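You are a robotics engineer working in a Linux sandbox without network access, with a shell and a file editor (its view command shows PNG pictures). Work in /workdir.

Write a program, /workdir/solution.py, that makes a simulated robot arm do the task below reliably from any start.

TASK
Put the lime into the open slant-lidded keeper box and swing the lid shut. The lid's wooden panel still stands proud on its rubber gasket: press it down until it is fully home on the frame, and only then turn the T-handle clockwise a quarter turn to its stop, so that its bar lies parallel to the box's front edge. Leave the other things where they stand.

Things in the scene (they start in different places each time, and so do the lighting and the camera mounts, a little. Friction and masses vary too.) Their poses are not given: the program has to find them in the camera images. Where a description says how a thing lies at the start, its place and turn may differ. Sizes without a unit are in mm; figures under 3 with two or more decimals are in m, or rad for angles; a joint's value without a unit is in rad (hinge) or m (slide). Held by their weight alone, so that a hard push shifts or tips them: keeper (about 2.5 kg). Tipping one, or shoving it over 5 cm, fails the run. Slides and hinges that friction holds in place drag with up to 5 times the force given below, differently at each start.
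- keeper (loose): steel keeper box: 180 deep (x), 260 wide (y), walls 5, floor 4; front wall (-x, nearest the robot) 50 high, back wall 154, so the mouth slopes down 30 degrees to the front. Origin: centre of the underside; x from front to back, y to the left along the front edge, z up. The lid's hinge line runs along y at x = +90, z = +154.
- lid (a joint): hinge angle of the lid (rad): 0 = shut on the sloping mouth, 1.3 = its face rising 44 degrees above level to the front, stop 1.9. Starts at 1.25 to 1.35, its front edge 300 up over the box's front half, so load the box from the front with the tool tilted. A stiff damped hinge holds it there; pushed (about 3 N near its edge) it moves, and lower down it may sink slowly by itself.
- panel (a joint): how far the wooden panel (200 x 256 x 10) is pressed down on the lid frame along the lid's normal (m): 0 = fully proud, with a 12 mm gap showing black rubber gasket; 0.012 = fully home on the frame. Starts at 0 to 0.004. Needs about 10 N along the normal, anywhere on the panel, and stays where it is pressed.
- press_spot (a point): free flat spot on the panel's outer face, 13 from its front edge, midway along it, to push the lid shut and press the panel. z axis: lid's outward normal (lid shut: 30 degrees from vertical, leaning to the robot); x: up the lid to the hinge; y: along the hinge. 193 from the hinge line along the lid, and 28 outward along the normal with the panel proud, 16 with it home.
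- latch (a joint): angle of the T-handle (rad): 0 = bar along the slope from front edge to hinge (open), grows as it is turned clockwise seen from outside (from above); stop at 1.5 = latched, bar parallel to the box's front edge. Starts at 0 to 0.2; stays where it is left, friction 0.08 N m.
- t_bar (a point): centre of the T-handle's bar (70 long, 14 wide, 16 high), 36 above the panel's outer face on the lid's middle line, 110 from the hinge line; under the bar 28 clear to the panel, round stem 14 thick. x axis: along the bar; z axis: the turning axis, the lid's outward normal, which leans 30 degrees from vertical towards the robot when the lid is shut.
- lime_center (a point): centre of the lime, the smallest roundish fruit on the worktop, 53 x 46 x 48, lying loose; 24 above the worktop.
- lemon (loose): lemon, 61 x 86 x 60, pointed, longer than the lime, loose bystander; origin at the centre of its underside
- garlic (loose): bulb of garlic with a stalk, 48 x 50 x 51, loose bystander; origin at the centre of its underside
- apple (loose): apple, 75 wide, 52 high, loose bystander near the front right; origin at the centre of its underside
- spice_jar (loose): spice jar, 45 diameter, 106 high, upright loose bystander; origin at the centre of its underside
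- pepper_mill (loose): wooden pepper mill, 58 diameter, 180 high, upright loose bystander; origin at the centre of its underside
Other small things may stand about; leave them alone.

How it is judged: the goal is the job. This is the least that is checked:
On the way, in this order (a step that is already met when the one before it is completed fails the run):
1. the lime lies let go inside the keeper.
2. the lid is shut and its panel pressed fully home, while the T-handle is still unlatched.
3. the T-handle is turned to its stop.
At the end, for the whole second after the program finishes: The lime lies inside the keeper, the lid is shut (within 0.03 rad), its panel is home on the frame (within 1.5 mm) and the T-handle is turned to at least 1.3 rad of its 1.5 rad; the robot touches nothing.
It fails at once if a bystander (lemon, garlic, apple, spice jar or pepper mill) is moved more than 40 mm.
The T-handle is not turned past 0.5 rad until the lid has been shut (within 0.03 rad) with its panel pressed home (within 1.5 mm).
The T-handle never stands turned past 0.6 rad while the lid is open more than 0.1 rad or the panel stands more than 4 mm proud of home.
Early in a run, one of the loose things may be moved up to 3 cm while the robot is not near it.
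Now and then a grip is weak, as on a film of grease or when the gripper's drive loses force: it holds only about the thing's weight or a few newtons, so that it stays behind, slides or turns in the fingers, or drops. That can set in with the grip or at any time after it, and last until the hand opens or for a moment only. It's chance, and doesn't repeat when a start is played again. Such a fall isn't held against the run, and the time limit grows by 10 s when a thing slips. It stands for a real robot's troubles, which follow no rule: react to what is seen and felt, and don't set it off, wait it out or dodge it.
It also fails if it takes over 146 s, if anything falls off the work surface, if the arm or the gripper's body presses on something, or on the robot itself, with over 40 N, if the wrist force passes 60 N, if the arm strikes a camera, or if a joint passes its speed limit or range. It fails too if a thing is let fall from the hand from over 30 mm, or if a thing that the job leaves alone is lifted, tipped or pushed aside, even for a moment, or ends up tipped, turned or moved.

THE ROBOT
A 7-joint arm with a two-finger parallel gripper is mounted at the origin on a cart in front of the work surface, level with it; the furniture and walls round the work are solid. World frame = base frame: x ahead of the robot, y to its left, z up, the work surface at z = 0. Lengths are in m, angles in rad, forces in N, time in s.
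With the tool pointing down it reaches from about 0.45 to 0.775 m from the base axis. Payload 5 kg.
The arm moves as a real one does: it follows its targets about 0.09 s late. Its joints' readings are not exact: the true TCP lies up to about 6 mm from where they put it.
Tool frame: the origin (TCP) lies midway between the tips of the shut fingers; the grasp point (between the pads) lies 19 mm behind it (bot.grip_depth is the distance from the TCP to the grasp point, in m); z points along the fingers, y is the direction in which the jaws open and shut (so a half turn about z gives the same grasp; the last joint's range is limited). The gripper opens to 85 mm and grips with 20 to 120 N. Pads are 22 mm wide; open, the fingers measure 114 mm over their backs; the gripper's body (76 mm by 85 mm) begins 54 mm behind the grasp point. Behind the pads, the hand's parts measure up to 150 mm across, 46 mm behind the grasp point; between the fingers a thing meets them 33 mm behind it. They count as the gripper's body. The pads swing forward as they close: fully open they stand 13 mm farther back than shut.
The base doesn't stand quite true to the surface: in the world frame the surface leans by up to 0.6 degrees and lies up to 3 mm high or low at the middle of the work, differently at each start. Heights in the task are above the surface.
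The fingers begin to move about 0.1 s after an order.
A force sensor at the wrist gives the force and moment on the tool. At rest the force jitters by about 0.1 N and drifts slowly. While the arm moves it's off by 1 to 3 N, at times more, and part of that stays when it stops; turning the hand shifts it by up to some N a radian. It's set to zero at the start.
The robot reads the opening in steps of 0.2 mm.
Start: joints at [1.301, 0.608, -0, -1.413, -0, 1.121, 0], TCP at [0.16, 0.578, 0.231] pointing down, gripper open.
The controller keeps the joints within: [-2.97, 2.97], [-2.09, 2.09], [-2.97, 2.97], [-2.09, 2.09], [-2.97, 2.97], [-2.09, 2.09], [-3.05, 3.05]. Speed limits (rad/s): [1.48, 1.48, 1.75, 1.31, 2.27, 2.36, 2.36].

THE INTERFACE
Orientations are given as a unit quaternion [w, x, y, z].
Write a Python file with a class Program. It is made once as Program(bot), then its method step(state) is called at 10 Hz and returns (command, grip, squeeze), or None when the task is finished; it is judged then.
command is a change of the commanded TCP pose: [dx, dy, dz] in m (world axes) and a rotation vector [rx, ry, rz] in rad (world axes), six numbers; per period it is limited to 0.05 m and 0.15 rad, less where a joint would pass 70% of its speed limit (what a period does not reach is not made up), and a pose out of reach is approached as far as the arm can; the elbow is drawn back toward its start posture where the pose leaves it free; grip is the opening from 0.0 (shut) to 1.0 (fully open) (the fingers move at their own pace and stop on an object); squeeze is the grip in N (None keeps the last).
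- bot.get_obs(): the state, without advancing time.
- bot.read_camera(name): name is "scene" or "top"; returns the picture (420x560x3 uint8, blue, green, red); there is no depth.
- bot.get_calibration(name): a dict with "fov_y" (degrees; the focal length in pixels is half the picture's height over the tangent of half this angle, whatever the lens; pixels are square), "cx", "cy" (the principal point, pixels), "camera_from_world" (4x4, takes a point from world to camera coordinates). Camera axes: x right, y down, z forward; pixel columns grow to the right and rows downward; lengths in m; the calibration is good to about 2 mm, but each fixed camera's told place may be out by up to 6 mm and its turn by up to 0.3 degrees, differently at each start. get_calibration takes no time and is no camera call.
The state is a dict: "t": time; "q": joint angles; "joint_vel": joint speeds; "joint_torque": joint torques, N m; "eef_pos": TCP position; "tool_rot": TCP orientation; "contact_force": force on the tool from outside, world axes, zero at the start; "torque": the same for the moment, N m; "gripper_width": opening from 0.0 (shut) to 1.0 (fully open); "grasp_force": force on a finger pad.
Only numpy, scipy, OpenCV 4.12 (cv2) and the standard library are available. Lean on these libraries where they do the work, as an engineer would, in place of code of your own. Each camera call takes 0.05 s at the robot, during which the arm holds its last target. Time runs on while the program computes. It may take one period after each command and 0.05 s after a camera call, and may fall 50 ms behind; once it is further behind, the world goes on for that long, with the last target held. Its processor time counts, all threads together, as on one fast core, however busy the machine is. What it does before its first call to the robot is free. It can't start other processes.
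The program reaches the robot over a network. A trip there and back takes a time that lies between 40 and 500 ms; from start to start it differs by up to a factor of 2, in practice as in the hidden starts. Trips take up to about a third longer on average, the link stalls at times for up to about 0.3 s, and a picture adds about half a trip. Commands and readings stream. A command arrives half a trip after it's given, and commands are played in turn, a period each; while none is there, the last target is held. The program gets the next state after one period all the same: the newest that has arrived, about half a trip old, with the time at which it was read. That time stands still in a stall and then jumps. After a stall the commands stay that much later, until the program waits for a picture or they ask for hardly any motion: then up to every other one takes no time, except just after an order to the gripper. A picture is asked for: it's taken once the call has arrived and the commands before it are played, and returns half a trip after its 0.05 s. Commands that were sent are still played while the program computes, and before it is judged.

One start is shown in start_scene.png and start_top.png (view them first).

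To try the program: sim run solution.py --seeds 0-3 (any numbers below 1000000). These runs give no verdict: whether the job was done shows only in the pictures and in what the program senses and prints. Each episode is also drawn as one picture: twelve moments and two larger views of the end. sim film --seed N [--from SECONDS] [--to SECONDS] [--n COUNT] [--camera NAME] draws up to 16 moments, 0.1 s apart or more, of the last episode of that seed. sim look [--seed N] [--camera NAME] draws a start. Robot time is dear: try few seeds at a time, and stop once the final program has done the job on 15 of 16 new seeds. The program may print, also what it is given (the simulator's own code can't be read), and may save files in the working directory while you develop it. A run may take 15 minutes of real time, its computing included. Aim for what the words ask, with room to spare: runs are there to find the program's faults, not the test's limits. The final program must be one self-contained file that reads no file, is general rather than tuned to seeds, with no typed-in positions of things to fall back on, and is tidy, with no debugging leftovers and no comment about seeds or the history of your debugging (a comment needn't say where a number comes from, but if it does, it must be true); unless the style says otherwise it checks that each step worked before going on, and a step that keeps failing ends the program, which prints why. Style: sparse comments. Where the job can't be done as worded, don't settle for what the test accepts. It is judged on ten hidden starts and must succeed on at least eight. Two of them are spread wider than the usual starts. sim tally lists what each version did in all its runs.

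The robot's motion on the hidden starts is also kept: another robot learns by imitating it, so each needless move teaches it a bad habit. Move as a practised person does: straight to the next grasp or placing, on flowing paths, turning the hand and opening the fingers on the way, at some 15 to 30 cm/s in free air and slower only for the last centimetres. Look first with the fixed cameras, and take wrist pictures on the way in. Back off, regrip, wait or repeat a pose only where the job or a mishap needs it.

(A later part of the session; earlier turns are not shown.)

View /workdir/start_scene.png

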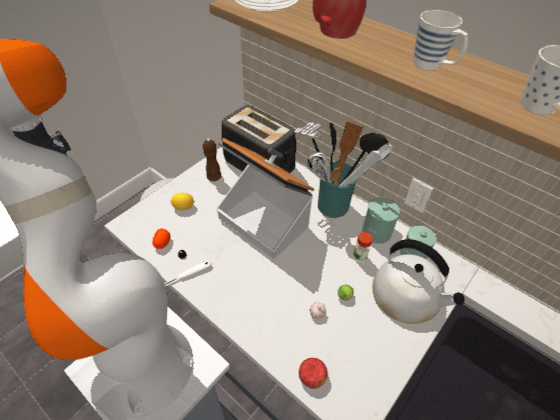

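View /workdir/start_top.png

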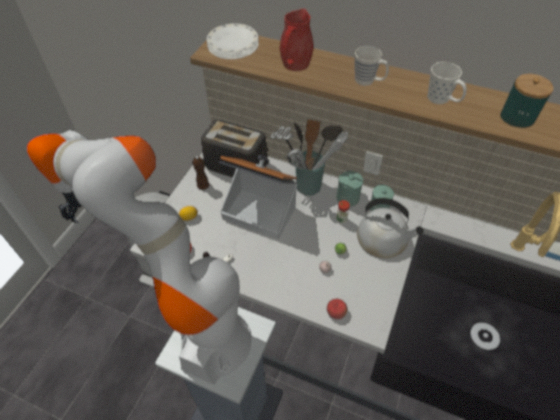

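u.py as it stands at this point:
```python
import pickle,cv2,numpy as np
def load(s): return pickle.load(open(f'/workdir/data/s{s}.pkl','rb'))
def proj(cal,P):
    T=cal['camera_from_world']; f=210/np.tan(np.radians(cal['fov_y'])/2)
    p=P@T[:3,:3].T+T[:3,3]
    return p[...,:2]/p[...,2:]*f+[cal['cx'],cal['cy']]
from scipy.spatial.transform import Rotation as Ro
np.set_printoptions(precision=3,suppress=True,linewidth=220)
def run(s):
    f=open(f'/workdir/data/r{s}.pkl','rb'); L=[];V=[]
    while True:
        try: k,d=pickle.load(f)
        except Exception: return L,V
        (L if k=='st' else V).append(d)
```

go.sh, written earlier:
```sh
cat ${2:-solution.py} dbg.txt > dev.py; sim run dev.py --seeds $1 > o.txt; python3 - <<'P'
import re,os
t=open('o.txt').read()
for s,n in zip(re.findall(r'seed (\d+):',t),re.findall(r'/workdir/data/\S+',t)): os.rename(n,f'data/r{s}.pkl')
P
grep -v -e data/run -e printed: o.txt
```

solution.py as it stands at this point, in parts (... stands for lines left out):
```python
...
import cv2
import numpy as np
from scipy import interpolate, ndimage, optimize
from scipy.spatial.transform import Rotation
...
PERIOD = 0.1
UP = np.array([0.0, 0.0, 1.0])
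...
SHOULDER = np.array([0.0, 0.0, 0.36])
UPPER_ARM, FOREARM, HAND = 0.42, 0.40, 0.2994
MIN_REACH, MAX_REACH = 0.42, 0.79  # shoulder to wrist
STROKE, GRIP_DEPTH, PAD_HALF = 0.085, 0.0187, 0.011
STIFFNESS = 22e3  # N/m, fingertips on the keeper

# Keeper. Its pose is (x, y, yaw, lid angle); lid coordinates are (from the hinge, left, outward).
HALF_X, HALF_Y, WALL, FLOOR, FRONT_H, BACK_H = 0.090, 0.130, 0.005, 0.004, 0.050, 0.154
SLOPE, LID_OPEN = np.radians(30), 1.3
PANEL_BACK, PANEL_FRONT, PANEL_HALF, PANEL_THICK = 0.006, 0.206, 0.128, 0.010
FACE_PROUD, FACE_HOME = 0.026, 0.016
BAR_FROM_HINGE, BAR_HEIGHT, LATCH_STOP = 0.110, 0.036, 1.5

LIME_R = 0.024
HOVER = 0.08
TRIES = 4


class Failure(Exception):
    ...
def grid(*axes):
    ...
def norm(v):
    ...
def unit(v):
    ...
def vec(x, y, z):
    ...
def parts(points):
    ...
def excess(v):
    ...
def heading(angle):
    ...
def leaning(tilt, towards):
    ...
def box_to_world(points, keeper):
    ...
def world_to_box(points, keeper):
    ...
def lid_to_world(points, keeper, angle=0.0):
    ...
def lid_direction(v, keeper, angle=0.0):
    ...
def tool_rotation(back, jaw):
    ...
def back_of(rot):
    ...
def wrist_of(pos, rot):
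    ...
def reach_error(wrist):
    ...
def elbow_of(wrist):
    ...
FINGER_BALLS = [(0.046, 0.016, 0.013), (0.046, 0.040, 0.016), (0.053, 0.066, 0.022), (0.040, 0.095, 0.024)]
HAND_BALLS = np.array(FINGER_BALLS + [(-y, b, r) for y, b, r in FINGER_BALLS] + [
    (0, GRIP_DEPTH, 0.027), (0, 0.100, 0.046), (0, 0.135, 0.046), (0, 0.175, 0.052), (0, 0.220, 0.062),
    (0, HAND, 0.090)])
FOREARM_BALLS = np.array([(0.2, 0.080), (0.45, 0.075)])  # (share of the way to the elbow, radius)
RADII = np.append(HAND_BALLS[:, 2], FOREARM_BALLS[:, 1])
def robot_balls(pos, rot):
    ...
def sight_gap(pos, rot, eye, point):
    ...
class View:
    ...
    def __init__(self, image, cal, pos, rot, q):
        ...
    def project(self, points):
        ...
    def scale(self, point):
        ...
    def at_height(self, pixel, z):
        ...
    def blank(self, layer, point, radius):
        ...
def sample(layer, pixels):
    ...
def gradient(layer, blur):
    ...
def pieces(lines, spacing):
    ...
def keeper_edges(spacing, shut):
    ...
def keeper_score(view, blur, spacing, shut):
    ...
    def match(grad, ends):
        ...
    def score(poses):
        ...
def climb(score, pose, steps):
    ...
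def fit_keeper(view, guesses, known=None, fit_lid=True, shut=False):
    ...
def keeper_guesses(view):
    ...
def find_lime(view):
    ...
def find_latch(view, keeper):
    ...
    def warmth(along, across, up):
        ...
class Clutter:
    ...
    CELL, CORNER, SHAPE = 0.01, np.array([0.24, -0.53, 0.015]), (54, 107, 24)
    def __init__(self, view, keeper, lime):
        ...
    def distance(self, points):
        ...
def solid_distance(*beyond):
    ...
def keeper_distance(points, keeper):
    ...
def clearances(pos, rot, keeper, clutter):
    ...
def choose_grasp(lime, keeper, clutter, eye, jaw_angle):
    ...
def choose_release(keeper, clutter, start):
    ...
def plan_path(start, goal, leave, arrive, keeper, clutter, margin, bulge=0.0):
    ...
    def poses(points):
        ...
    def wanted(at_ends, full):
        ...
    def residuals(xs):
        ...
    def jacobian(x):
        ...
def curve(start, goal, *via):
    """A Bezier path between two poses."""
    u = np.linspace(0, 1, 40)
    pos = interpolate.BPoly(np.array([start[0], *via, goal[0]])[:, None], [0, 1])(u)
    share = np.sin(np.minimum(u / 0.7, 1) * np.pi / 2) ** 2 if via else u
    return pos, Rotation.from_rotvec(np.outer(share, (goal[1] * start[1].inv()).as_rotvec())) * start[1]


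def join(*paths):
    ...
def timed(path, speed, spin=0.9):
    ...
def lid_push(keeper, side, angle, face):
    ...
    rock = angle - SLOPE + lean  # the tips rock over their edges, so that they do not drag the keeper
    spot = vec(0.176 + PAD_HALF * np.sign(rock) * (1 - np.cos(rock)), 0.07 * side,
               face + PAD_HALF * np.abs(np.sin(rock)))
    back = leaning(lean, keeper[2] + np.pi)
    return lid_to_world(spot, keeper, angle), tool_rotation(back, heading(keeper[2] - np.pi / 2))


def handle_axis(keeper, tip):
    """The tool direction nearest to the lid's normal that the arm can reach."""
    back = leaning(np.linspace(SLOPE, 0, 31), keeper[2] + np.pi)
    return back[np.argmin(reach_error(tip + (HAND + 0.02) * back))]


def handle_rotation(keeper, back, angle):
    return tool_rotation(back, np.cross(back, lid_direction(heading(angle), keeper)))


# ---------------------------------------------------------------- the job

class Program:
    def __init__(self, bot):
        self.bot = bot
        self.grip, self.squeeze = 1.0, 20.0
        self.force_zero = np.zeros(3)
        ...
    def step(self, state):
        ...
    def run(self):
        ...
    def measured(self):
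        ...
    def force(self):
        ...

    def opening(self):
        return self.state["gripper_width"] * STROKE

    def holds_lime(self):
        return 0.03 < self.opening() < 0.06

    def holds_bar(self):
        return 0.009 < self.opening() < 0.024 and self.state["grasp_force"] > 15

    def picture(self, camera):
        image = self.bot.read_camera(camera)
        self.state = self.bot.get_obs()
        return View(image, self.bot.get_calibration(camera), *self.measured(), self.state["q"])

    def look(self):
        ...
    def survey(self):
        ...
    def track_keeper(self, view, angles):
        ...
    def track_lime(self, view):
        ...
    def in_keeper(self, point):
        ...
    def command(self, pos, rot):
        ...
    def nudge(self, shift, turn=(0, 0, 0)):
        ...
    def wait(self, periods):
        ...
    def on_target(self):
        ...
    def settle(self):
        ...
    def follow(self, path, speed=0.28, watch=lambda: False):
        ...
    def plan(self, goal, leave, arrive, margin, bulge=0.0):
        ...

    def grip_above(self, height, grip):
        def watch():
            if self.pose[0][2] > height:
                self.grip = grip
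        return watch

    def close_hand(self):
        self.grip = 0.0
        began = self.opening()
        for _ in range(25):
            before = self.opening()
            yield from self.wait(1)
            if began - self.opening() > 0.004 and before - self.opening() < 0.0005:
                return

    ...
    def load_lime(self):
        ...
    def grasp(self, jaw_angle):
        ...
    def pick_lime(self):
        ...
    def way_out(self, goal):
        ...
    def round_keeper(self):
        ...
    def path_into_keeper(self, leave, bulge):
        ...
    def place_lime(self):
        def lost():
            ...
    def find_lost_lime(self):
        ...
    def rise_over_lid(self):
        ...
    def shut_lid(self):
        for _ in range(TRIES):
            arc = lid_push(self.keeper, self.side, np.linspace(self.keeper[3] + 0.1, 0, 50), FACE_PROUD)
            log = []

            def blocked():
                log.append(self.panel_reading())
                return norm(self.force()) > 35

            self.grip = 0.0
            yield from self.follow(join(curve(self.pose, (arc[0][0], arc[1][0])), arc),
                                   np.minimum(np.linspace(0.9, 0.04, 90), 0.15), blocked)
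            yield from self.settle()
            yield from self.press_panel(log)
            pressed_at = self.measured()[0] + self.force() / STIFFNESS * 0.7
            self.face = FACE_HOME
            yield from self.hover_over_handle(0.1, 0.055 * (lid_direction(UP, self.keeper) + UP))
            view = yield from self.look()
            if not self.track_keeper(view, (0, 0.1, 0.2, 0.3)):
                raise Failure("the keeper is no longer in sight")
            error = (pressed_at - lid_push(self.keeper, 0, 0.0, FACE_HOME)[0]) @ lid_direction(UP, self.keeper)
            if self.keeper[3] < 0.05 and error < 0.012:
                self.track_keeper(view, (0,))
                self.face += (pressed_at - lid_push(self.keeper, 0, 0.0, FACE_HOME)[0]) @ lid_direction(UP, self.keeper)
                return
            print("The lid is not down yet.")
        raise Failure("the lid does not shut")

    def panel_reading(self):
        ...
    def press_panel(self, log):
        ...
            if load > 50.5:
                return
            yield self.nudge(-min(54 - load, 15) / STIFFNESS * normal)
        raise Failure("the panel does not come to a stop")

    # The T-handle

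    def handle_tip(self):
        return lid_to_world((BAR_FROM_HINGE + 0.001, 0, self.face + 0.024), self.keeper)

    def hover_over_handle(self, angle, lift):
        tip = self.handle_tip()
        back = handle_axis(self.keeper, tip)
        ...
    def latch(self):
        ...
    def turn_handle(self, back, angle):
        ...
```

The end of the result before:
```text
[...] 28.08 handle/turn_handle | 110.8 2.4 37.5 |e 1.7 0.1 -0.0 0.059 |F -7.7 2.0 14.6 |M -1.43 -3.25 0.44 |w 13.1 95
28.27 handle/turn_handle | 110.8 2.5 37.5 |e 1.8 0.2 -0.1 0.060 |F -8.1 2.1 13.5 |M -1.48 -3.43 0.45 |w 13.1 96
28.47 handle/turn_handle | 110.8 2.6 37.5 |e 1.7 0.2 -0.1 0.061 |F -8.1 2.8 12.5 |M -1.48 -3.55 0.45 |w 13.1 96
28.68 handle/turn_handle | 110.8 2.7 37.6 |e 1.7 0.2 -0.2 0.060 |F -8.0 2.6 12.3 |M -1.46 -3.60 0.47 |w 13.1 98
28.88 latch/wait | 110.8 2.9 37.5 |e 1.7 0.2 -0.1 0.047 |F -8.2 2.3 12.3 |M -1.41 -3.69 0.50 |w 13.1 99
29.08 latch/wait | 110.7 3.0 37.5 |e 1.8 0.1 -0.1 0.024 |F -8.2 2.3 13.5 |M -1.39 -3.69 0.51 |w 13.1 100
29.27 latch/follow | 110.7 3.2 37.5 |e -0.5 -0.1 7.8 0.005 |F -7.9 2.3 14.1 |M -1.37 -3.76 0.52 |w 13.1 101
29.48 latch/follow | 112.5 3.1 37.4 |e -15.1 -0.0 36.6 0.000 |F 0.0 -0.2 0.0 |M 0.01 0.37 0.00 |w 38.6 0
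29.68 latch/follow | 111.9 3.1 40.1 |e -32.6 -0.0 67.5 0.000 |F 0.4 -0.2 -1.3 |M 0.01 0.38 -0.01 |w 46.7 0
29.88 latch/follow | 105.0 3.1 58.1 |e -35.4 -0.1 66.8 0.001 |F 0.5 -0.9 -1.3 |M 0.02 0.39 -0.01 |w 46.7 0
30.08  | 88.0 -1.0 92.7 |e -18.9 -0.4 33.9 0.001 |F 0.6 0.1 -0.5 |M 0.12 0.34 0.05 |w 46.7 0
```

```bash
cd /workdir; cat > e.py <<'E'
s=open('/workdir/solution.py').read()
def rep(a,b):
    global s
    assert s.count(a)==1,(s.count(a),a); s=s.replace(a,b)
def between(a,b,new):
    global s
    i=s.index(a); j=s.index(b,i) if b else len(s); s=s[:i]+new+s[j:]
def save(): open('/workdir/solution.py','w').write(s)
E
python3 - <<'E'
from e import *
rep("BAR_FROM_HINGE, BAR_HEIGHT, LATCH_STOP = 0.110, 0.036, 1.5","BAR_FROM_HINGE, BAR_HEIGHT, BAR_WIDTH = 0.110, 0.036, 0.014\nLATCH_START, LATCH_STOP = 0.1, 1.5")
rep('''"""A Bezier path between two poses."""''','''"""A Bezier path between two poses; the tool leans outward where the wrist would be too near the shoulder."""''')
rep('''    return pos, Rotation.from_rotvec(np.outer(share, (goal[1] * start[1].inv()).as_rotvec())) * start[1]
''','''    rot = Rotation.from_rotvec(np.outer(share, (goal[1] * start[1].inv()).as_rotvec())) * start[1]
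    out = wrist_of(pos, rot) - SHOULDER
    lean = np.cross(back_of(rot), unit(out)) * excess(MIN_REACH - norm(out))[:, None] / HAND
    return pos, Rotation.from_rotvec(lean) * rot
''')
between("def handle_axis(","# ---------------------------------------------------------------- the job",'''def handle_pose(keeper, face, angle):
    """The pads either side of the bar, with the tool as near to the turning axis as the arm's reach allows."""
    back = leaning(np.linspace(SLOPE, 0, 53), keeper[2] + np.pi)
    tip = lid_to_world((BAR_FROM_HINGE, 0, face + BAR_HEIGHT), keeper) - 0.007 * back
    best = np.argmin(reach_error(tip + HAND * back))
    return tip[best], handle_rotation(keeper, back[best], angle)


def handle_rotation(keeper, back, angle):
    return tool_rotation(back, np.cross(back, lid_direction(heading(angle), keeper)))


def fork_width(keeper, rot):
    """A snug opening that lets the bar rock: clamped off its axis, it would twist the whole keeper round."""
    slant = abs(rot.as_matrix()[:, 1] @ lid_direction(UP, keeper))
    return BAR_WIDTH * np.sqrt(1 - slant ** 2) + 0.019 * slant + 0.0003


''')
between("    def holds_bar","    def picture","")
rep('''    def close_hand(self):
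        self.grip = 0.0
''','''    def close_hand(self, width=0.0):
        self.grip = width / STROKE
''')
rep("self.hover_over_handle(0.1, 0.055 * (lid_direction(UP, self.keeper) + UP))","self.hover_over_handle()")
rep("            self.face = FACE_HOME\n","")
rep("self.face += (","self.face = FACE_HOME + (")
between("    def handle_tip",None,'''    def hover_over_handle(self):
        tip, rot = handle_pose(self.keeper, FACE_HOME, LATCH_START)
        path = curve(self.pose, (tip + 0.018 * (back_of(rot) + UP), rot), self.pose[0] + 0.05 * (back_of(rot) + UP))
        yield from self.follow(path, 0.2, self.grip_above(self.pose[0][2] + 0.06, 0.55))

    def latch(self):
        angle = LATCH_START
        self.squeeze = 50.0
        for _ in range(TRIES):
            tip, rot = handle_pose(self.keeper, self.face, angle)
            path = curve(self.pose, (tip, rot), tip + 0.016 * (back_of(rot) + UP))
            if (yield from self.follow(path, 0.1, lambda: norm(self.force()) > 10)):
                yield from self.close_hand(fork_width(self.keeper, rot))
                yield from self.turn_handle(angle)
            self.grip = 0.55
            yield from self.wait(3)
            clear = self.pose[0] + 0.02 * back_of(rot)
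            yield from self.follow(curve(self.pose, (clear + 0.08 * UP, self.pose[1]), clear), 0.2)
            view = yield from self.look()
            self.track_keeper(view, (0,))
            angle = find_latch(view, self.keeper - self.keeper_shift)[0]
            print('latch', angle)
            return
        raise Failure("the T-handle does not turn to its stop")

    def turn_handle(self, angle):
        """Turns until the stop is felt, bearing down on the lid and yielding sideways so that the keeper stays put."""
        back, lid_axes = back_of(self.pose[1]), lid_direction(np.eye(3), self.keeper)
        give = np.array([1.5e-4, 1.5e-4, 0.5e-4]) / self.lag  # m a period for each N
        lowest = self.pose[0][2] - 0.005
        drag, rate, read_at = [], 0.0, None
        while angle < LATCH_STOP + 0.4 and norm(self.force()) < 45 and self.opening() < self.grip * STROKE + 0.005:
            torque = self.state["torque"] @ back
            jaw = lid_axes @ self.measured()[1].as_matrix()[:, 1]
            if np.arctan2(jaw[0], -jaw[1]) < LATCH_STOP - 0.1 or not drag:
                drag.append(torque)
            elif torque > np.median(drag[-8:]) + 0.15:
                return True
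            rate = min(rate + 0.02, 0.07, max(0.012, (LATCH_STOP + 0.03 - angle) / 3))
            angle += rate
            shift = give * (self.force() - 14 * UP) * (self.state["t"] != read_at)
            shift[2] = max(shift[2], lowest - self.pose[0][2])
            read_at = self.state["t"]
            rot = handle_rotation(self.keeper, back, angle)
            self.grip = fork_width(self.keeper, rot) / STROKE
            yield self.command(self.pose[0] + shift, rot)
        return False
''')
save()
E
cat > turn.py <<'E'
from u import *; import sys; from solution import *
for s in sys.argv[1:]:
  L,V=run(s); print('seed',s); idx=[i for i,d in enumerate(L) if 'turn_h' in d['ph']]
  for d in L[idx[0]-2:idx[-1]+8:2]:
    K=d['keeper']; M=lid_direction(np.eye(3),K); R=Ro.from_quat(d['tool_rot'],scalar_first=True); j=M@R.as_matrix()[:,1]
    print('%.1f a %.2f beta %.2f tq %.2f w %.1f/%.1f g %.0f'%(d['t'],np.arctan2(j[0],-j[1]),np.arccos(min(1,back_of(R)@M[2])),d['torque']@back_of(R),d['gripper_width']*85,d['grip']*85,d['grasp_force']),(M@d['contact_force']).round(1),(1e3*M@(d['eef_pos']-lid_to_world(np.zeros(3),K))).round(1))
E
bash go.sh 1-4; python3 turn.py 1 3
```

```text
seed 1: ran (31.28 s, 0.51 s of it while the program computed)
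  peaks (forces smoothed over 0.04 s; joint_speed as a share of its limit): {'wrist_N': 32.9, 'joint_speed': 0.56}
      t 4.8 keeper True [-2.  2.  5.] 1.334
      t 4.8 lime True [ 0. -0.] 0.87
      t 13.2 keeper True [  5.   0. -13.] 1.319
      t 13.2 lime True [-39. -14.] 0.86
      t 22.4 keeper True [4. 0. 1.] -0.031
      t 22.4 keeper True [-0. -1.  4.] 0.0
      t 28.1 turn True face err 0.3 [-5.5 -1.4 23.9] lag 5
      t 29.8 keeper True [  1.   6. -32.] 0.0
    latch 1.659999999999999
    Done: lime inside, lid shut, panel home, T-handle turned.
seed 2: ran (37.93 s, 0.37 s of it while the program computed)
  peaks (forces smoothed over 0.04 s; joint_speed as a share of its limit): {'wrist_N': 35.28, 'joint_speed': 0.68}
      t 6.1 keeper True [ 8. 27. -6.] 1.345
      t 6.1 lime True [ 0. -0.] 0.88
      t 16.8 keeper True [ 1. -0.  5.] 1.347
      t 16.8 lime True [-42.   4.] 0.84
      t 28.4 keeper True [3. 0. 8.] -0.011
      t 28.4 keeper True [-0. -0.  1.] 0.0
      t 34.5 turn True face err 0.6 [ 6.7 -1.   8.5] lag 6
      t 36.4 keeper True [  1.   4. -79.] 0.0
    latch 1.419999999999999
    Done: lime inside, lid shut, panel home, T-handle turned.
seed 3: ran (31.44 s, 0.48 s of it while the program computed)
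  peaks (forces smoothed over 0.04 s; joint_speed as a share of its limit): {'wrist_N': 36.6, 'joint_speed': 0.56}
      t 3.5 keeper True [-0. -0.  1.] 1.35
      t 3.5 lime True [0. 0.] 0.87
      t 12.4 keeper True [ 2.  1. -2.] 1.342
      t 12.4 lime True [-25.  46.] 0.86
      t 22.4 keeper True [ 2.  0. -1.] -0.014
      t 22.4 keeper True [-0. -0.  2.] 0.0
      t 28.2 turn True face err -2.3 [ 0.1  0.8 14.4] lag 5
      t 29.9 keeper True [-0. -0. -1.] 0.0
    latch 1.539999999999999
    Done: lime inside, lid shut, panel home, T-handle turned.
seed 4: ran (32.8 s, 0.26 s of it while the program computed)
  peaks (forces smoothed over 0.04 s; joint_speed as a share of its limit): {'wrist_N': 37.65, 'joint_speed': 0.7}
      t 5.0 keeper True [-0.  3.  1.] 1.333
      t 5.0 lime True [-1. -0.] 0.75
      t 14.5 keeper True [-0. -3.  4.] 1.334
      t 14.5 lime True [-21. -26.] 0.77
      t 24.2 keeper True [ 1. -1. -5.] 0.009
      t 24.2 keeper True [ 0.  0. -2.] 0.0
      t 29.5 turn True face err -0.5 [ 7.4 -0.5 18.9] lag 5
      t 31.3 keeper True [ -2.  -3. -31.] 0.0
    latch 1.4999999999999991
    Done: lime inside, lid shut, panel home, T-handle turned.
seed 1 drawn, picture: /workdir/pics/film_36_1.png
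seed 2 drawn, picture: /workdir/pics/film_36_2.png
seed 3 drawn, picture: /workdir/pics/film_36_3.png
seed 4 drawn, picture: /workdir/pics/film_36_4.png
4 run
seed 1
23.9 a 0.10 beta 0.06 tq 0.03 w 18.6/14.4 g 1 [-0.5 -2.2  1.7] [110.6  -0.4  45.2]
24.1 a 0.10 beta 0.06 tq 0.18 w 14.7/14.4 g 10 [-0.3 -0.5  2.7] [110.5  -0.   45.3]
24.3 a 0.10 beta 0.06 tq 0.19 w 14.7/14.5 g 10 [-0.6 -0.4  2.6] [110.5  -0.   45.3]
24.5 a 0.11 beta 0.06 tq 0.24 w 14.7/14.7 g 12 [-0.7  0.6  3.2] [110.5   0.   45.2]
24.7 a 0.17 beta 0.06 tq 0.23 w 14.7/14.8 g 12 [-0.7  2.6  8.6] [110.5   0.1  45.1]
24.9 a 0.29 beta 0.06 tq 0.25 w 14.7/15.0 g 12 [-1.3  4.9 13.9] [110.5   0.3  45. ]
25.1 a 0.43 beta 0.06 tq 0.27 w 14.9/15.1 g 12 [-3.4  7.1 16.4] [110.5   0.5  44.9]
25.3 a 0.57 beta 0.06 tq 0.27 w 14.9/15.2 g 11 [-4.9  8.1 14.5] [110.5   0.7  44.9]
25.5 a 0.71 beta 0.06 tq 0.27 w 15.1/15.3 g 10 [-6.5  7.8  9. ] [110.6   1.   45.1]
25.7 a 0.85 beta 0.06 tq 0.26 w 15.1/15.3 g 11 [-9.   7.1  4.7] [110.6   1.4  45.2]
25.9 a 0.99 beta 0.06 tq 0.26 w 15.3/15.4 g 11 [-9.6  5.5  4.6] [110.5   1.7  45.2]
26.1 a 1.13 beta 0.06 tq 0.27 w 15.3/15.4 g 11 [-10.6   3.3   8.1] [110.3   2.   45.1]
26.3 a 1.27 beta 0.06 tq 0.27 w 15.5/15.4 g 11 [-9.7  2.  14.5] [110.1   2.3  44.9]
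26.5 a 1.40 beta 0.06 tq 0.24 w 15.5/15.4 g 11 [-9.1  1.8 18.2] [109.8   2.5  44.7]
26.7 a 1.47 beta 0.06 tq 0.24 w 15.5/15.4 g 11 [-8.5  0.7 20.3] [109.6   2.7  44.6]
26.9 a 1.50 beta 0.06 tq 0.24 w 15.5/15.4 g 11 [-8.7  0.1 17.9] [109.5   2.7  44.6]
27.1 a 1.53 beta 0.06 tq 0.24 w 15.5/15.4 g 11 [-9.4 -0.3 13.8] [109.5   2.7  44.7]
27.3 a 1.55 beta 0.06 tq 0.25 w 15.5/15.4 g 11 [-9.9 -0.6  8.3] [109.5   2.7  44.8]
27.5 a 1.58 beta 0.06 tq 0.24 w 15.5/15.4 g 11 [-9.8 -0.7  6.4] [109.4   2.7  44.9]
27.7 a 1.60 beta 0.06 tq 0.23 w 15.5/15.4 g 11 [-9.5 -0.8  8.8] [109.4   2.7  44.9]
27.9 a 1.63 beta 0.06 tq 0.25 w 15.5/15.4 g 11 [-8.1 -0.4 14.2] [109.2   2.6  44.7]
28.1 a 1.65 beta 0.06 tq 0.52 w 15.5/46.8 g 19 [-6.6 -0.3 23.8] [109.1   2.7  44.5]
28.3 a 1.67 beta 0.06 tq 0.80 w 15.5/46.8 g 27 [-5.6 -0.4 27.2] [109.    2.7  44.5]
28.5 a 1.69 beta 0.06 tq 0.94 w 15.5/46.8 g 32 [-8.8  2.4 17.4] [108.8   2.9  44.5]
28.7 a 1.70 beta 0.06 tq -0.02 w 41.2/46.8 g 0 [0.7 0.9 0.2] [110.1   2.8  44.2]
seed 3
23.9 a 0.10 beta 0.19 tq 0.01 w 21.0/14.7 g 0 [ 0.1 -0.   0. ] [111.6  -0.1  42.9]
24.1 a 0.10 beta 0.19 tq -0.05 w 14.7/14.7 g 2 [-0.3  3.5  1. ] [111.6   0.2  42.9]
24.3 a 0.10 beta 0.19 tq -0.03 w 14.7/15.1 g 2 [-0.5  3.2  0.7] [111.6   0.2  42.9]
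24.5 a 0.10 beta 0.19 tq -0.03 w 14.7/15.6 g 2 [-0.2  3.7  1.3] [111.6   0.2  42.9]
24.7 a 0.16 beta 0.19 tq 0.02 w 14.9/16.0 g 1 [0.8 2.  2.6] [111.8   0.3  42.7]
24.9 a 0.30 beta 0.19 tq 0.16 w 15.3/16.4 g 6 [-0.2  2.7  5.9] [112.    0.6  42.5]
25.1 a 0.44 beta 0.19 tq 0.19 w 15.7/16.7 g 5 [-1.   2.5  5.5] [111.9   0.7  42.3]
25.3 a 0.58 beta 0.19 tq 0.16 w 16.1/17.0 g 5 [-2.8  2.2  7. ] [112.1   0.9  42.2]
25.5 a 0.71 beta 0.19 tq 0.17 w 16.5/17.3 g 5 [-3.2  2.1  6.5] [112.1   1.1  42.1]
25.7 a 0.86 beta 0.19 tq 0.16 w 16.9/17.5 g 6 [-3.9  3.2  7.4] [112.2   1.2  42.1]
25.9 a 0.99 beta 0.19 tq 0.17 w 17.1/17.6 g 6 [-4.8  3.6  7.7] [112.3   1.4  42. ]
26.1 a 1.13 beta 0.19 tq 0.18 w 17.3/17.6 g 6 [-5.   5.3  7.8] [112.3   1.6  41.9]
26.3 a 1.27 beta 0.19 tq 0.17 w 17.5/17.6 g 7 [-6.7  4.7  7.3] [112.2   1.8  41.8]
26.5 a 1.40 beta 0.19 tq 0.18 w 17.5/17.7 g 7 [-6.3  4.4  6.6] [112.2   2.1  41.7]
26.7 a 1.47 beta 0.19 tq 0.15 w 17.8/17.7 g 7 [-6.5  2.2  6.9] [112.1   2.2  41.6]
26.9 a 1.50 beta 0.19 tq 0.17 w 17.8/17.7 g 7 [-6.3  1.   8.9] [112.1   2.4  41.5]
27.1 a 1.53 beta 0.19 tq 0.16 w 17.8/17.7 g 7 [-6.1 -0.8 10.5] [112.    2.6  41.3]
27.3 a 1.55 beta 0.19 tq 0.15 w 17.8/17.7 g 8 [-5.2 -1.5 10.9] [112.    2.6  41.2]
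27.5 a 1.58 beta 0.19 tq 0.16 w 17.8/17.7 g 8 [-5.7 -1.3 12. ] [111.9   2.6  41.1]
27.7 a 1.60 beta 0.19 tq 0.16 w 17.8/17.6 g 8 [-6.4 -1.4 11.9] [111.9   2.6  41.1]
27.9 a 1.63 beta 0.19 tq 0.19 w 17.8/17.6 g 8 [-7.  -0.7 11.4] [111.9   2.6  41.1]
28.1 a 1.65 beta 0.19 tq 0.29 w 17.8/17.6 g 11 [-7.   0.5 12.2] [111.9   2.6  41.2]
28.3 a 1.67 beta 0.19 tq 0.51 w 17.8/46.8 g 17 [-7.5  0.9 12.8] [111.9   2.6  41.2]
28.5 a 1.70 beta 0.19 tq 0.70 w 17.8/46.8 g 22 [-7.5  1.4 13.7] [111.9   2.6  41.2]
28.7 a 1.71 beta 0.19 tq -0.01 w 27.3/46.8 g 0 [ 1.  -0.3 -0.5] [112.6   2.6  41.1]
```

```bash
cd /workdir; cat > summ.py <<'E'
from u import *; import sys,itertools; from solution import *
for s in sys.argv[1:]:
  L,V=run(s); o=[]
  key=lambda d:'/'.join([p for p in d['ph'].split('/') if p not in('wait','load_lime','shut_lid')])
  for k,g in itertools.groupby(L,key):
    g=list(g); o.append('%s %.1fs F%.0f'%(k.replace('_lime','').replace('/follow',''),len(g)/10,max(norm(d['contact_force']) for d in g)))
  P=[d['contact_force']@lid_direction(UP,d['keeper']) for d in L if 'press' in d['ph']]
  print(s,' | '.join(o),'| plateau %.1f'%np.median(P or [0]),'q4 %.3f q7 %.2f'%(min(d['q'][3] for d in L),max(abs(d['q'][6]) for d in L)))
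E
python3 summ.py 1 2 3 4
python3 - <<'E'
from u import *
r=[]
for k in (-2,-1): r.append(np.hstack([cv2.resize(run(s)[1][k]['im'][130:260,205:335],None,fx=3,fy=3,interpolation=cv2.INTER_CUBIC) for s in range(5)]))
r.append(np.hstack([cv2.resize(run(s)[1][2]['im'][90:380,160:450],(390,390)) for s in range(5)]))
cv2.imwrite('a.png',np.vstack(r))
E
```

View /workdir/a.png

```text
1 pick 4.6s F3 | pick/close_hand 0.9s F11 | place 2.6s F11 | place 0.3s F1 | rise_over_lid 2.7s F2 | follow 2.6s F5 | settle 0.4s F3 | press_panel 4.3s F24 | hover_over_handle 1.3s F33 | latch 0.8s F2 | latch/close_hand 0.8s F3 | latch/turn_handle/turn_handle 4.0s F22 | latch 0.3s F28 | latch 0.9s F23 |  0.1s F2 | plateau 9.5 q4 -2.071 q7 1.52
2 pick 5.6s F2 | pick/close_hand 0.9s F13 | place 4.1s F11 | place 0.3s F1 | rise_over_lid 3.4s F3 | follow 2.6s F6 | settle 0.6s F4 | press_panel 5.9s F26 | hover_over_handle 1.2s F36 | look/settle 0.6s F1 | latch 0.8s F1 | latch/close_hand 0.9s F11 | latch/turn_handle/turn_handle 4.3s F27 | latch 0.3s F11 | latch 0.9s F11 |  0.1s F1 | plateau 9.4 q4 -2.075 q7 2.12
3 pick 3.3s F2 | pick/close_hand 0.8s F12 | place 3.0s F9 | place 0.3s F2 | rise_over_lid 2.9s F2 | follow 2.6s F8 | settle 0.5s F4 | press_panel 5.1s F24 | hover_over_handle 1.2s F37 | latch 0.8s F1 | latch/close_hand 0.8s F4 | latch/turn_handle/turn_handle 4.1s F14 | latch 0.3s F15 | latch 0.9s F16 |  0.1s F1 | plateau 9.0 q4 -2.068 q7 1.80
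4 pick 4.7s F6 | pick/close_hand 0.9s F11 | place 2.8s F11 | place 0.3s F2 | rise_over_lid 3.1s F3 | rise_over_lid/look/settle 0.5s F1 | follow 2.6s F4 | settle 0.5s F6 | press_panel 4.3s F24 | hover_over_handle 1.3s F36 | look/settle 0.5s F3 | latch 0.8s F1 | latch/close_hand 0.8s F4 | latch/turn_handle/turn_handle 3.7s F38 | latch 0.3s F20 | latch 0.9s F18 |  0.1s F2 | plateau 9.2 q4 -2.075 q7 2.02
```

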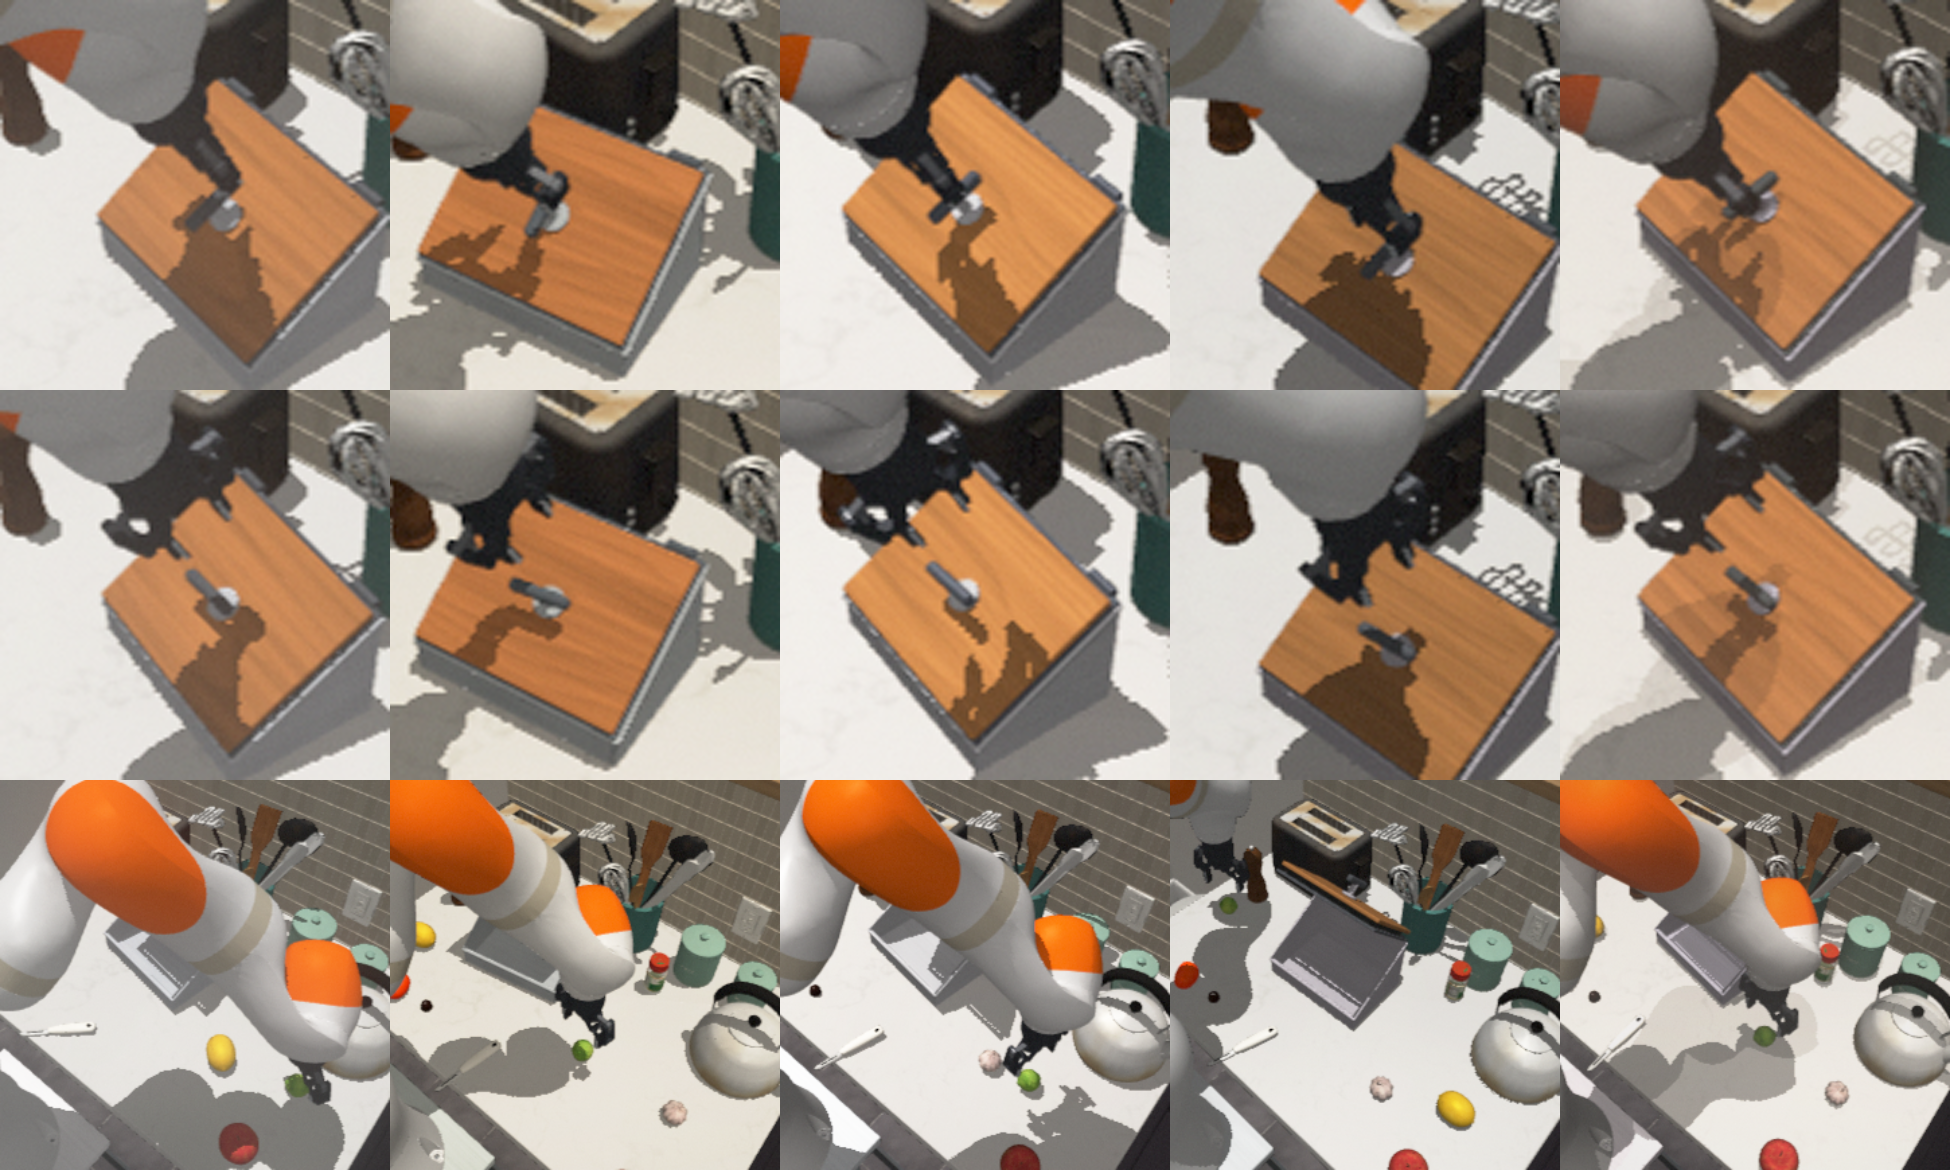

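```bash
cd /workdir; python3 turn.py 4; python3 - <<'E'
from u import *; from solution import *
lim=np.array([1.48,1.48,1.75,1.31,2.27,2.36,2.36])
for s in (0,1,2,3,4):
  L,V=run(s)
  for i,d in enumerate(L):
    r=abs(d['joint_vel'])/lim
    if r.max()>.62: print(s,'%.1f'%d['t'],d['ph'],r.argmax()+1,r.max().round(2),d['q'])
    if s==4 and d['ph'].endswith('pick_lime/follow') and norm(d['contact_force'])>3: print('F',d['t'],d['contact_force'],d['eef_pos'])
    if 'look/settle' in d['ph']: print('   settle',s,'%.2f'%d['t'],(d['cp']-d['eef_pos'])*1e3,(Ro.from_quat(d['cr'])*Ro.from_quat(d['tool_rot'],scalar_first=True).inv()).magnitude())
def fl(view,keeper):
    angle, dr, dy = grid(np.arange(-0.3, 1.9, 0.04), *[np.arange(-0.004, 0.0041, 0.001)] * 2).T[..., None]
    red=np.log(view.image[...,2].astype(np.float32)+20)
    def redness(across):
        a, b = grid(np.linspace(-0.033, 0.033, 12), across).T
        c, s = np.cos(angle), np.sin(angle)
        p = vec(BAR_FROM_HINGE + dr + a * c - b * s, dy + a * s + b * c, FACE_HOME + BAR_HEIGHT)
        return sample(red, view.project(lid_to_world(p, keeper))).mean(1)
    c=redness((-.015,.015))-redness((-.007,0,.007))
    return angle[np.argmax(c),0].round(2),c.max().round(2)
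for s in range(5):
  L,V=run(s)
  for v,k in ((V[-1],L[-1]['keeper']),(V[-2],V[-1]['keeper'])):
    w=View(v['im'],v['cal'],v['pos'],Ro.from_quat(v['rot']),v['q']); print(s,fl(w,k-v['shift']))
E
```

```text
seed 4
25.6 a 0.10 beta 0.00 tq 0.01 w 23.7/14.3 g 0 [-0.2  0.4 -0.3] [110.   -0.   44.5]
25.8 a 0.10 beta 0.00 tq -0.36 w 14.7/14.3 g 20 [ 0.3 -0.4  3.3] [110.   -0.1  44.6]
26.1 a 0.10 beta 0.00 tq -0.36 w 14.7/14.3 g 20 [ 0.5 -0.5  3.5] [110.   -0.1  44.6]
26.2 a 0.10 beta 0.00 tq -0.35 w 14.7/14.3 g 20 [ 0.2 -0.1  3.6] [110.   -0.   44.6]
26.4 a 0.15 beta 0.00 tq -0.04 w 14.5/14.3 g 6 [-0.3  0.9  2.9] [110.1  -0.   44.5]
26.6 a 0.28 beta 0.00 tq 0.42 w 14.3/14.3 g 13 [0.3 4.7 3.3] [110.4   0.1  44.3]
26.8 a 0.40 beta 0.00 tq 0.46 w 14.3/14.3 g 15 [-1.9  8.2  2.6] [110.3   0.6  44.3]
27.0 a 0.54 beta 0.00 tq 0.47 w 14.3/14.3 g 17 [-4.5  9.   7.4] [110.1   0.8  44.2]
27.2 a 0.70 beta 0.00 tq 0.50 w 14.3/14.3 g 18 [-8.6 10.  10.2] [109.7   1.3  44.1]
27.4 a 0.84 beta 0.00 tq 0.54 w 14.3/14.3 g 21 [-12.8  10.6  13.7] [109.3   2.   44.1]
27.6 a 0.97 beta 0.01 tq 0.58 w 14.3/14.3 g 22 [-16.3  10.5  16.4] [108.9   2.6  44. ]
27.9 a 1.12 beta 0.01 tq 0.61 w 14.5/14.3 g 24 [-21.2  10.   18.3] [108.2   3.3  44. ]
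28.1 a 1.26 beta 0.01 tq 0.65 w 14.5/14.3 g 25 [-24.    9.3  19.3] [107.4   3.8  44. ]
28.2 a 1.39 beta 0.01 tq 0.65 w 14.5/14.3 g 26 [-27.7   6.6  20.9] [106.6   4.3  44. ]
28.4 a 1.47 beta 0.01 tq 0.65 w 14.5/14.3 g 26 [-27.8   3.4  22.9] [105.9   4.6  44. ]
28.6 a 1.50 beta 0.01 tq 0.61 w 14.5/14.3 g 25 [-25.3  -1.2  26.9] [105.5   4.8  43.9]
28.9 a 1.53 beta 0.01 tq 0.57 w 14.5/14.3 g 24 [-21.3  -3.7  30.3] [105.    5.   43.8]
29.1 a 1.55 beta 0.01 tq 0.53 w 14.5/14.3 g 23 [-18.3  -3.5  32.2] [104.6   5.   43.8]
29.2 a 1.58 beta 0.01 tq 0.52 w 14.5/14.3 g 22 [-15.8  -2.3  26.7] [104.2   4.9  43.9]
29.5 a 1.60 beta 0.00 tq 0.75 w 14.5/14.3 g 28 [-15.8   0.3  16.5] [104.1   4.8  44.1]
29.6 a 1.62 beta 0.00 tq 1.01 w 14.5/46.8 g 35 [-13.7   2.5  10.2] [104.    4.7  44.4]
29.9 a 1.65 beta 0.00 tq 1.22 w 14.5/46.8 g 40 [-10.7   3.8  13.2] [104.2   4.6  44.7]
30.1 a 1.66 beta 0.00 tq -0.01 w 22.9/46.8 g 0 [ 0.1  0.2 -0.3] [105.1   4.3  44.5]
0 15.9 shut_lid/follow 1 0.62 [-0.793  0.217  0.796 -1.73  -0.002  0.952  0.096]
   settle 0 24.88 [52.973 49.301 23.334] 0.19426053872466495
   settle 0 25.82 [-22.734  -1.264  -3.86 ] 0.02554285230634411
   settle 0 25.93 [-22.739  -1.263  -3.865] 0.02553160589706207
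   settle 0 26.03 [-22.738  -1.263  -3.864] 0.025535179009851527
   settle 0 26.12 [-22.737  -1.264  -3.863] 0.025536178547225664
   settle 0 26.23 [-22.738  -1.264  -3.865] 0.025533010103707815
2 11.7 load_lime/place_lime/follow 2 0.63 [-1.122  0.898  0.936 -2.071  0.426  0.309 -1.09 ]
2 27.1 shut_lid/hover_over_handle/follow 1 0.67 [ 0.212  0.394 -0.089 -2.066 -0.141  0.465  0.506]
   settle 2 27.22 [39.806 39.484 14.452] 0.16615382541354606
   settle 2 27.96 [1.656 2.199 2.798] 0.013365678817524675
   settle 2 28.05 [1.656 2.201 2.798] 0.01336079772071439
   settle 2 28.15 [1.653 2.201 2.796] 0.013354835977828544
   settle 2 28.26 [1.653 2.201 2.796] 0.013358021397064128
   settle 2 28.35 [1.655 2.198 2.8  ] 0.013361416291451147
F 4.3083 [ 2.487 -5.364 -2.607] [ 0.416 -0.111  0.133]
F 4.3833 [-2.699  4.644  1.38 ] [ 0.419 -0.117  0.13 ]
4 9.4 load_lime/place_lime/follow 2 0.67 [-0.79   0.717  0.649 -2.075  0.574  0.282 -1.41 ]
4 9.5 load_lime/place_lime/follow 2 0.7 [-0.836  0.802  0.726 -2.074  0.584  0.19  -1.493]
4 9.6 load_lime/place_lime/follow 2 0.7 [-0.888  0.923  0.814 -2.066  0.562  0.079 -1.582]
4 9.7 load_lime/place_lime/follow 2 0.63 [-0.92   1.023  0.871 -2.053  0.512  0.    -1.63 ]
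   settle 4 13.48 [ 26.796  -6.988 -32.486] 0.16758433479238471
   settle 4 14.11 [ 5.348  3.084 -2.434] 0.023778585784090468
   settle 4 14.21 [ 5.346  3.099 -2.44 ] 0.023780056386947107
   settle 4 14.28 [ 5.344  3.1   -2.441] 0.023779339555412702
   settle 4 14.41 [ 5.343  3.126 -2.428] 0.02380686819034107
4 23.0 shut_lid/hover_over_handle/follow 1 0.69 [ 0.218  0.408 -0.116 -2.064 -0.133  0.4    0.468]
4 23.1 shut_lid/hover_over_handle/follow 1 0.63 [ 0.294  0.397 -0.169 -2.07  -0.174  0.383  0.551]
   settle 4 23.21 [29.944 29.445  9.109] 0.12355315417081138
   settle 4 23.82 [2.498 3.781 5.02 ] 0.024825440785283825
   settle 4 23.95 [2.49  3.784 5.014] 0.024800473619186213
   settle 4 24.06 [2.49  3.783 5.016] 0.024799795369775827
   settle 4 24.12 [2.491 3.782 5.016] 0.02480339709120406
0 (np.float64(1.54), np.float32(0.4))
0 (np.float64(0.06), np.float32(0.42))
1 (np.float64(1.42), np.float32(0.46))
1 (np.float64(0.06), np.float32(0.61))
2 (np.float64(1.66), np.float32(0.46))
2 (np.float64(0.1), np.float32(0.68))
3 (np.float64(1.42), np.float32(0.42))
3 (np.float64(0.18), np.float32(0.59))
4 (np.float64(1.62), np.float32(0.4))
4 (np.float64(0.14), np.float32(0.39))
```

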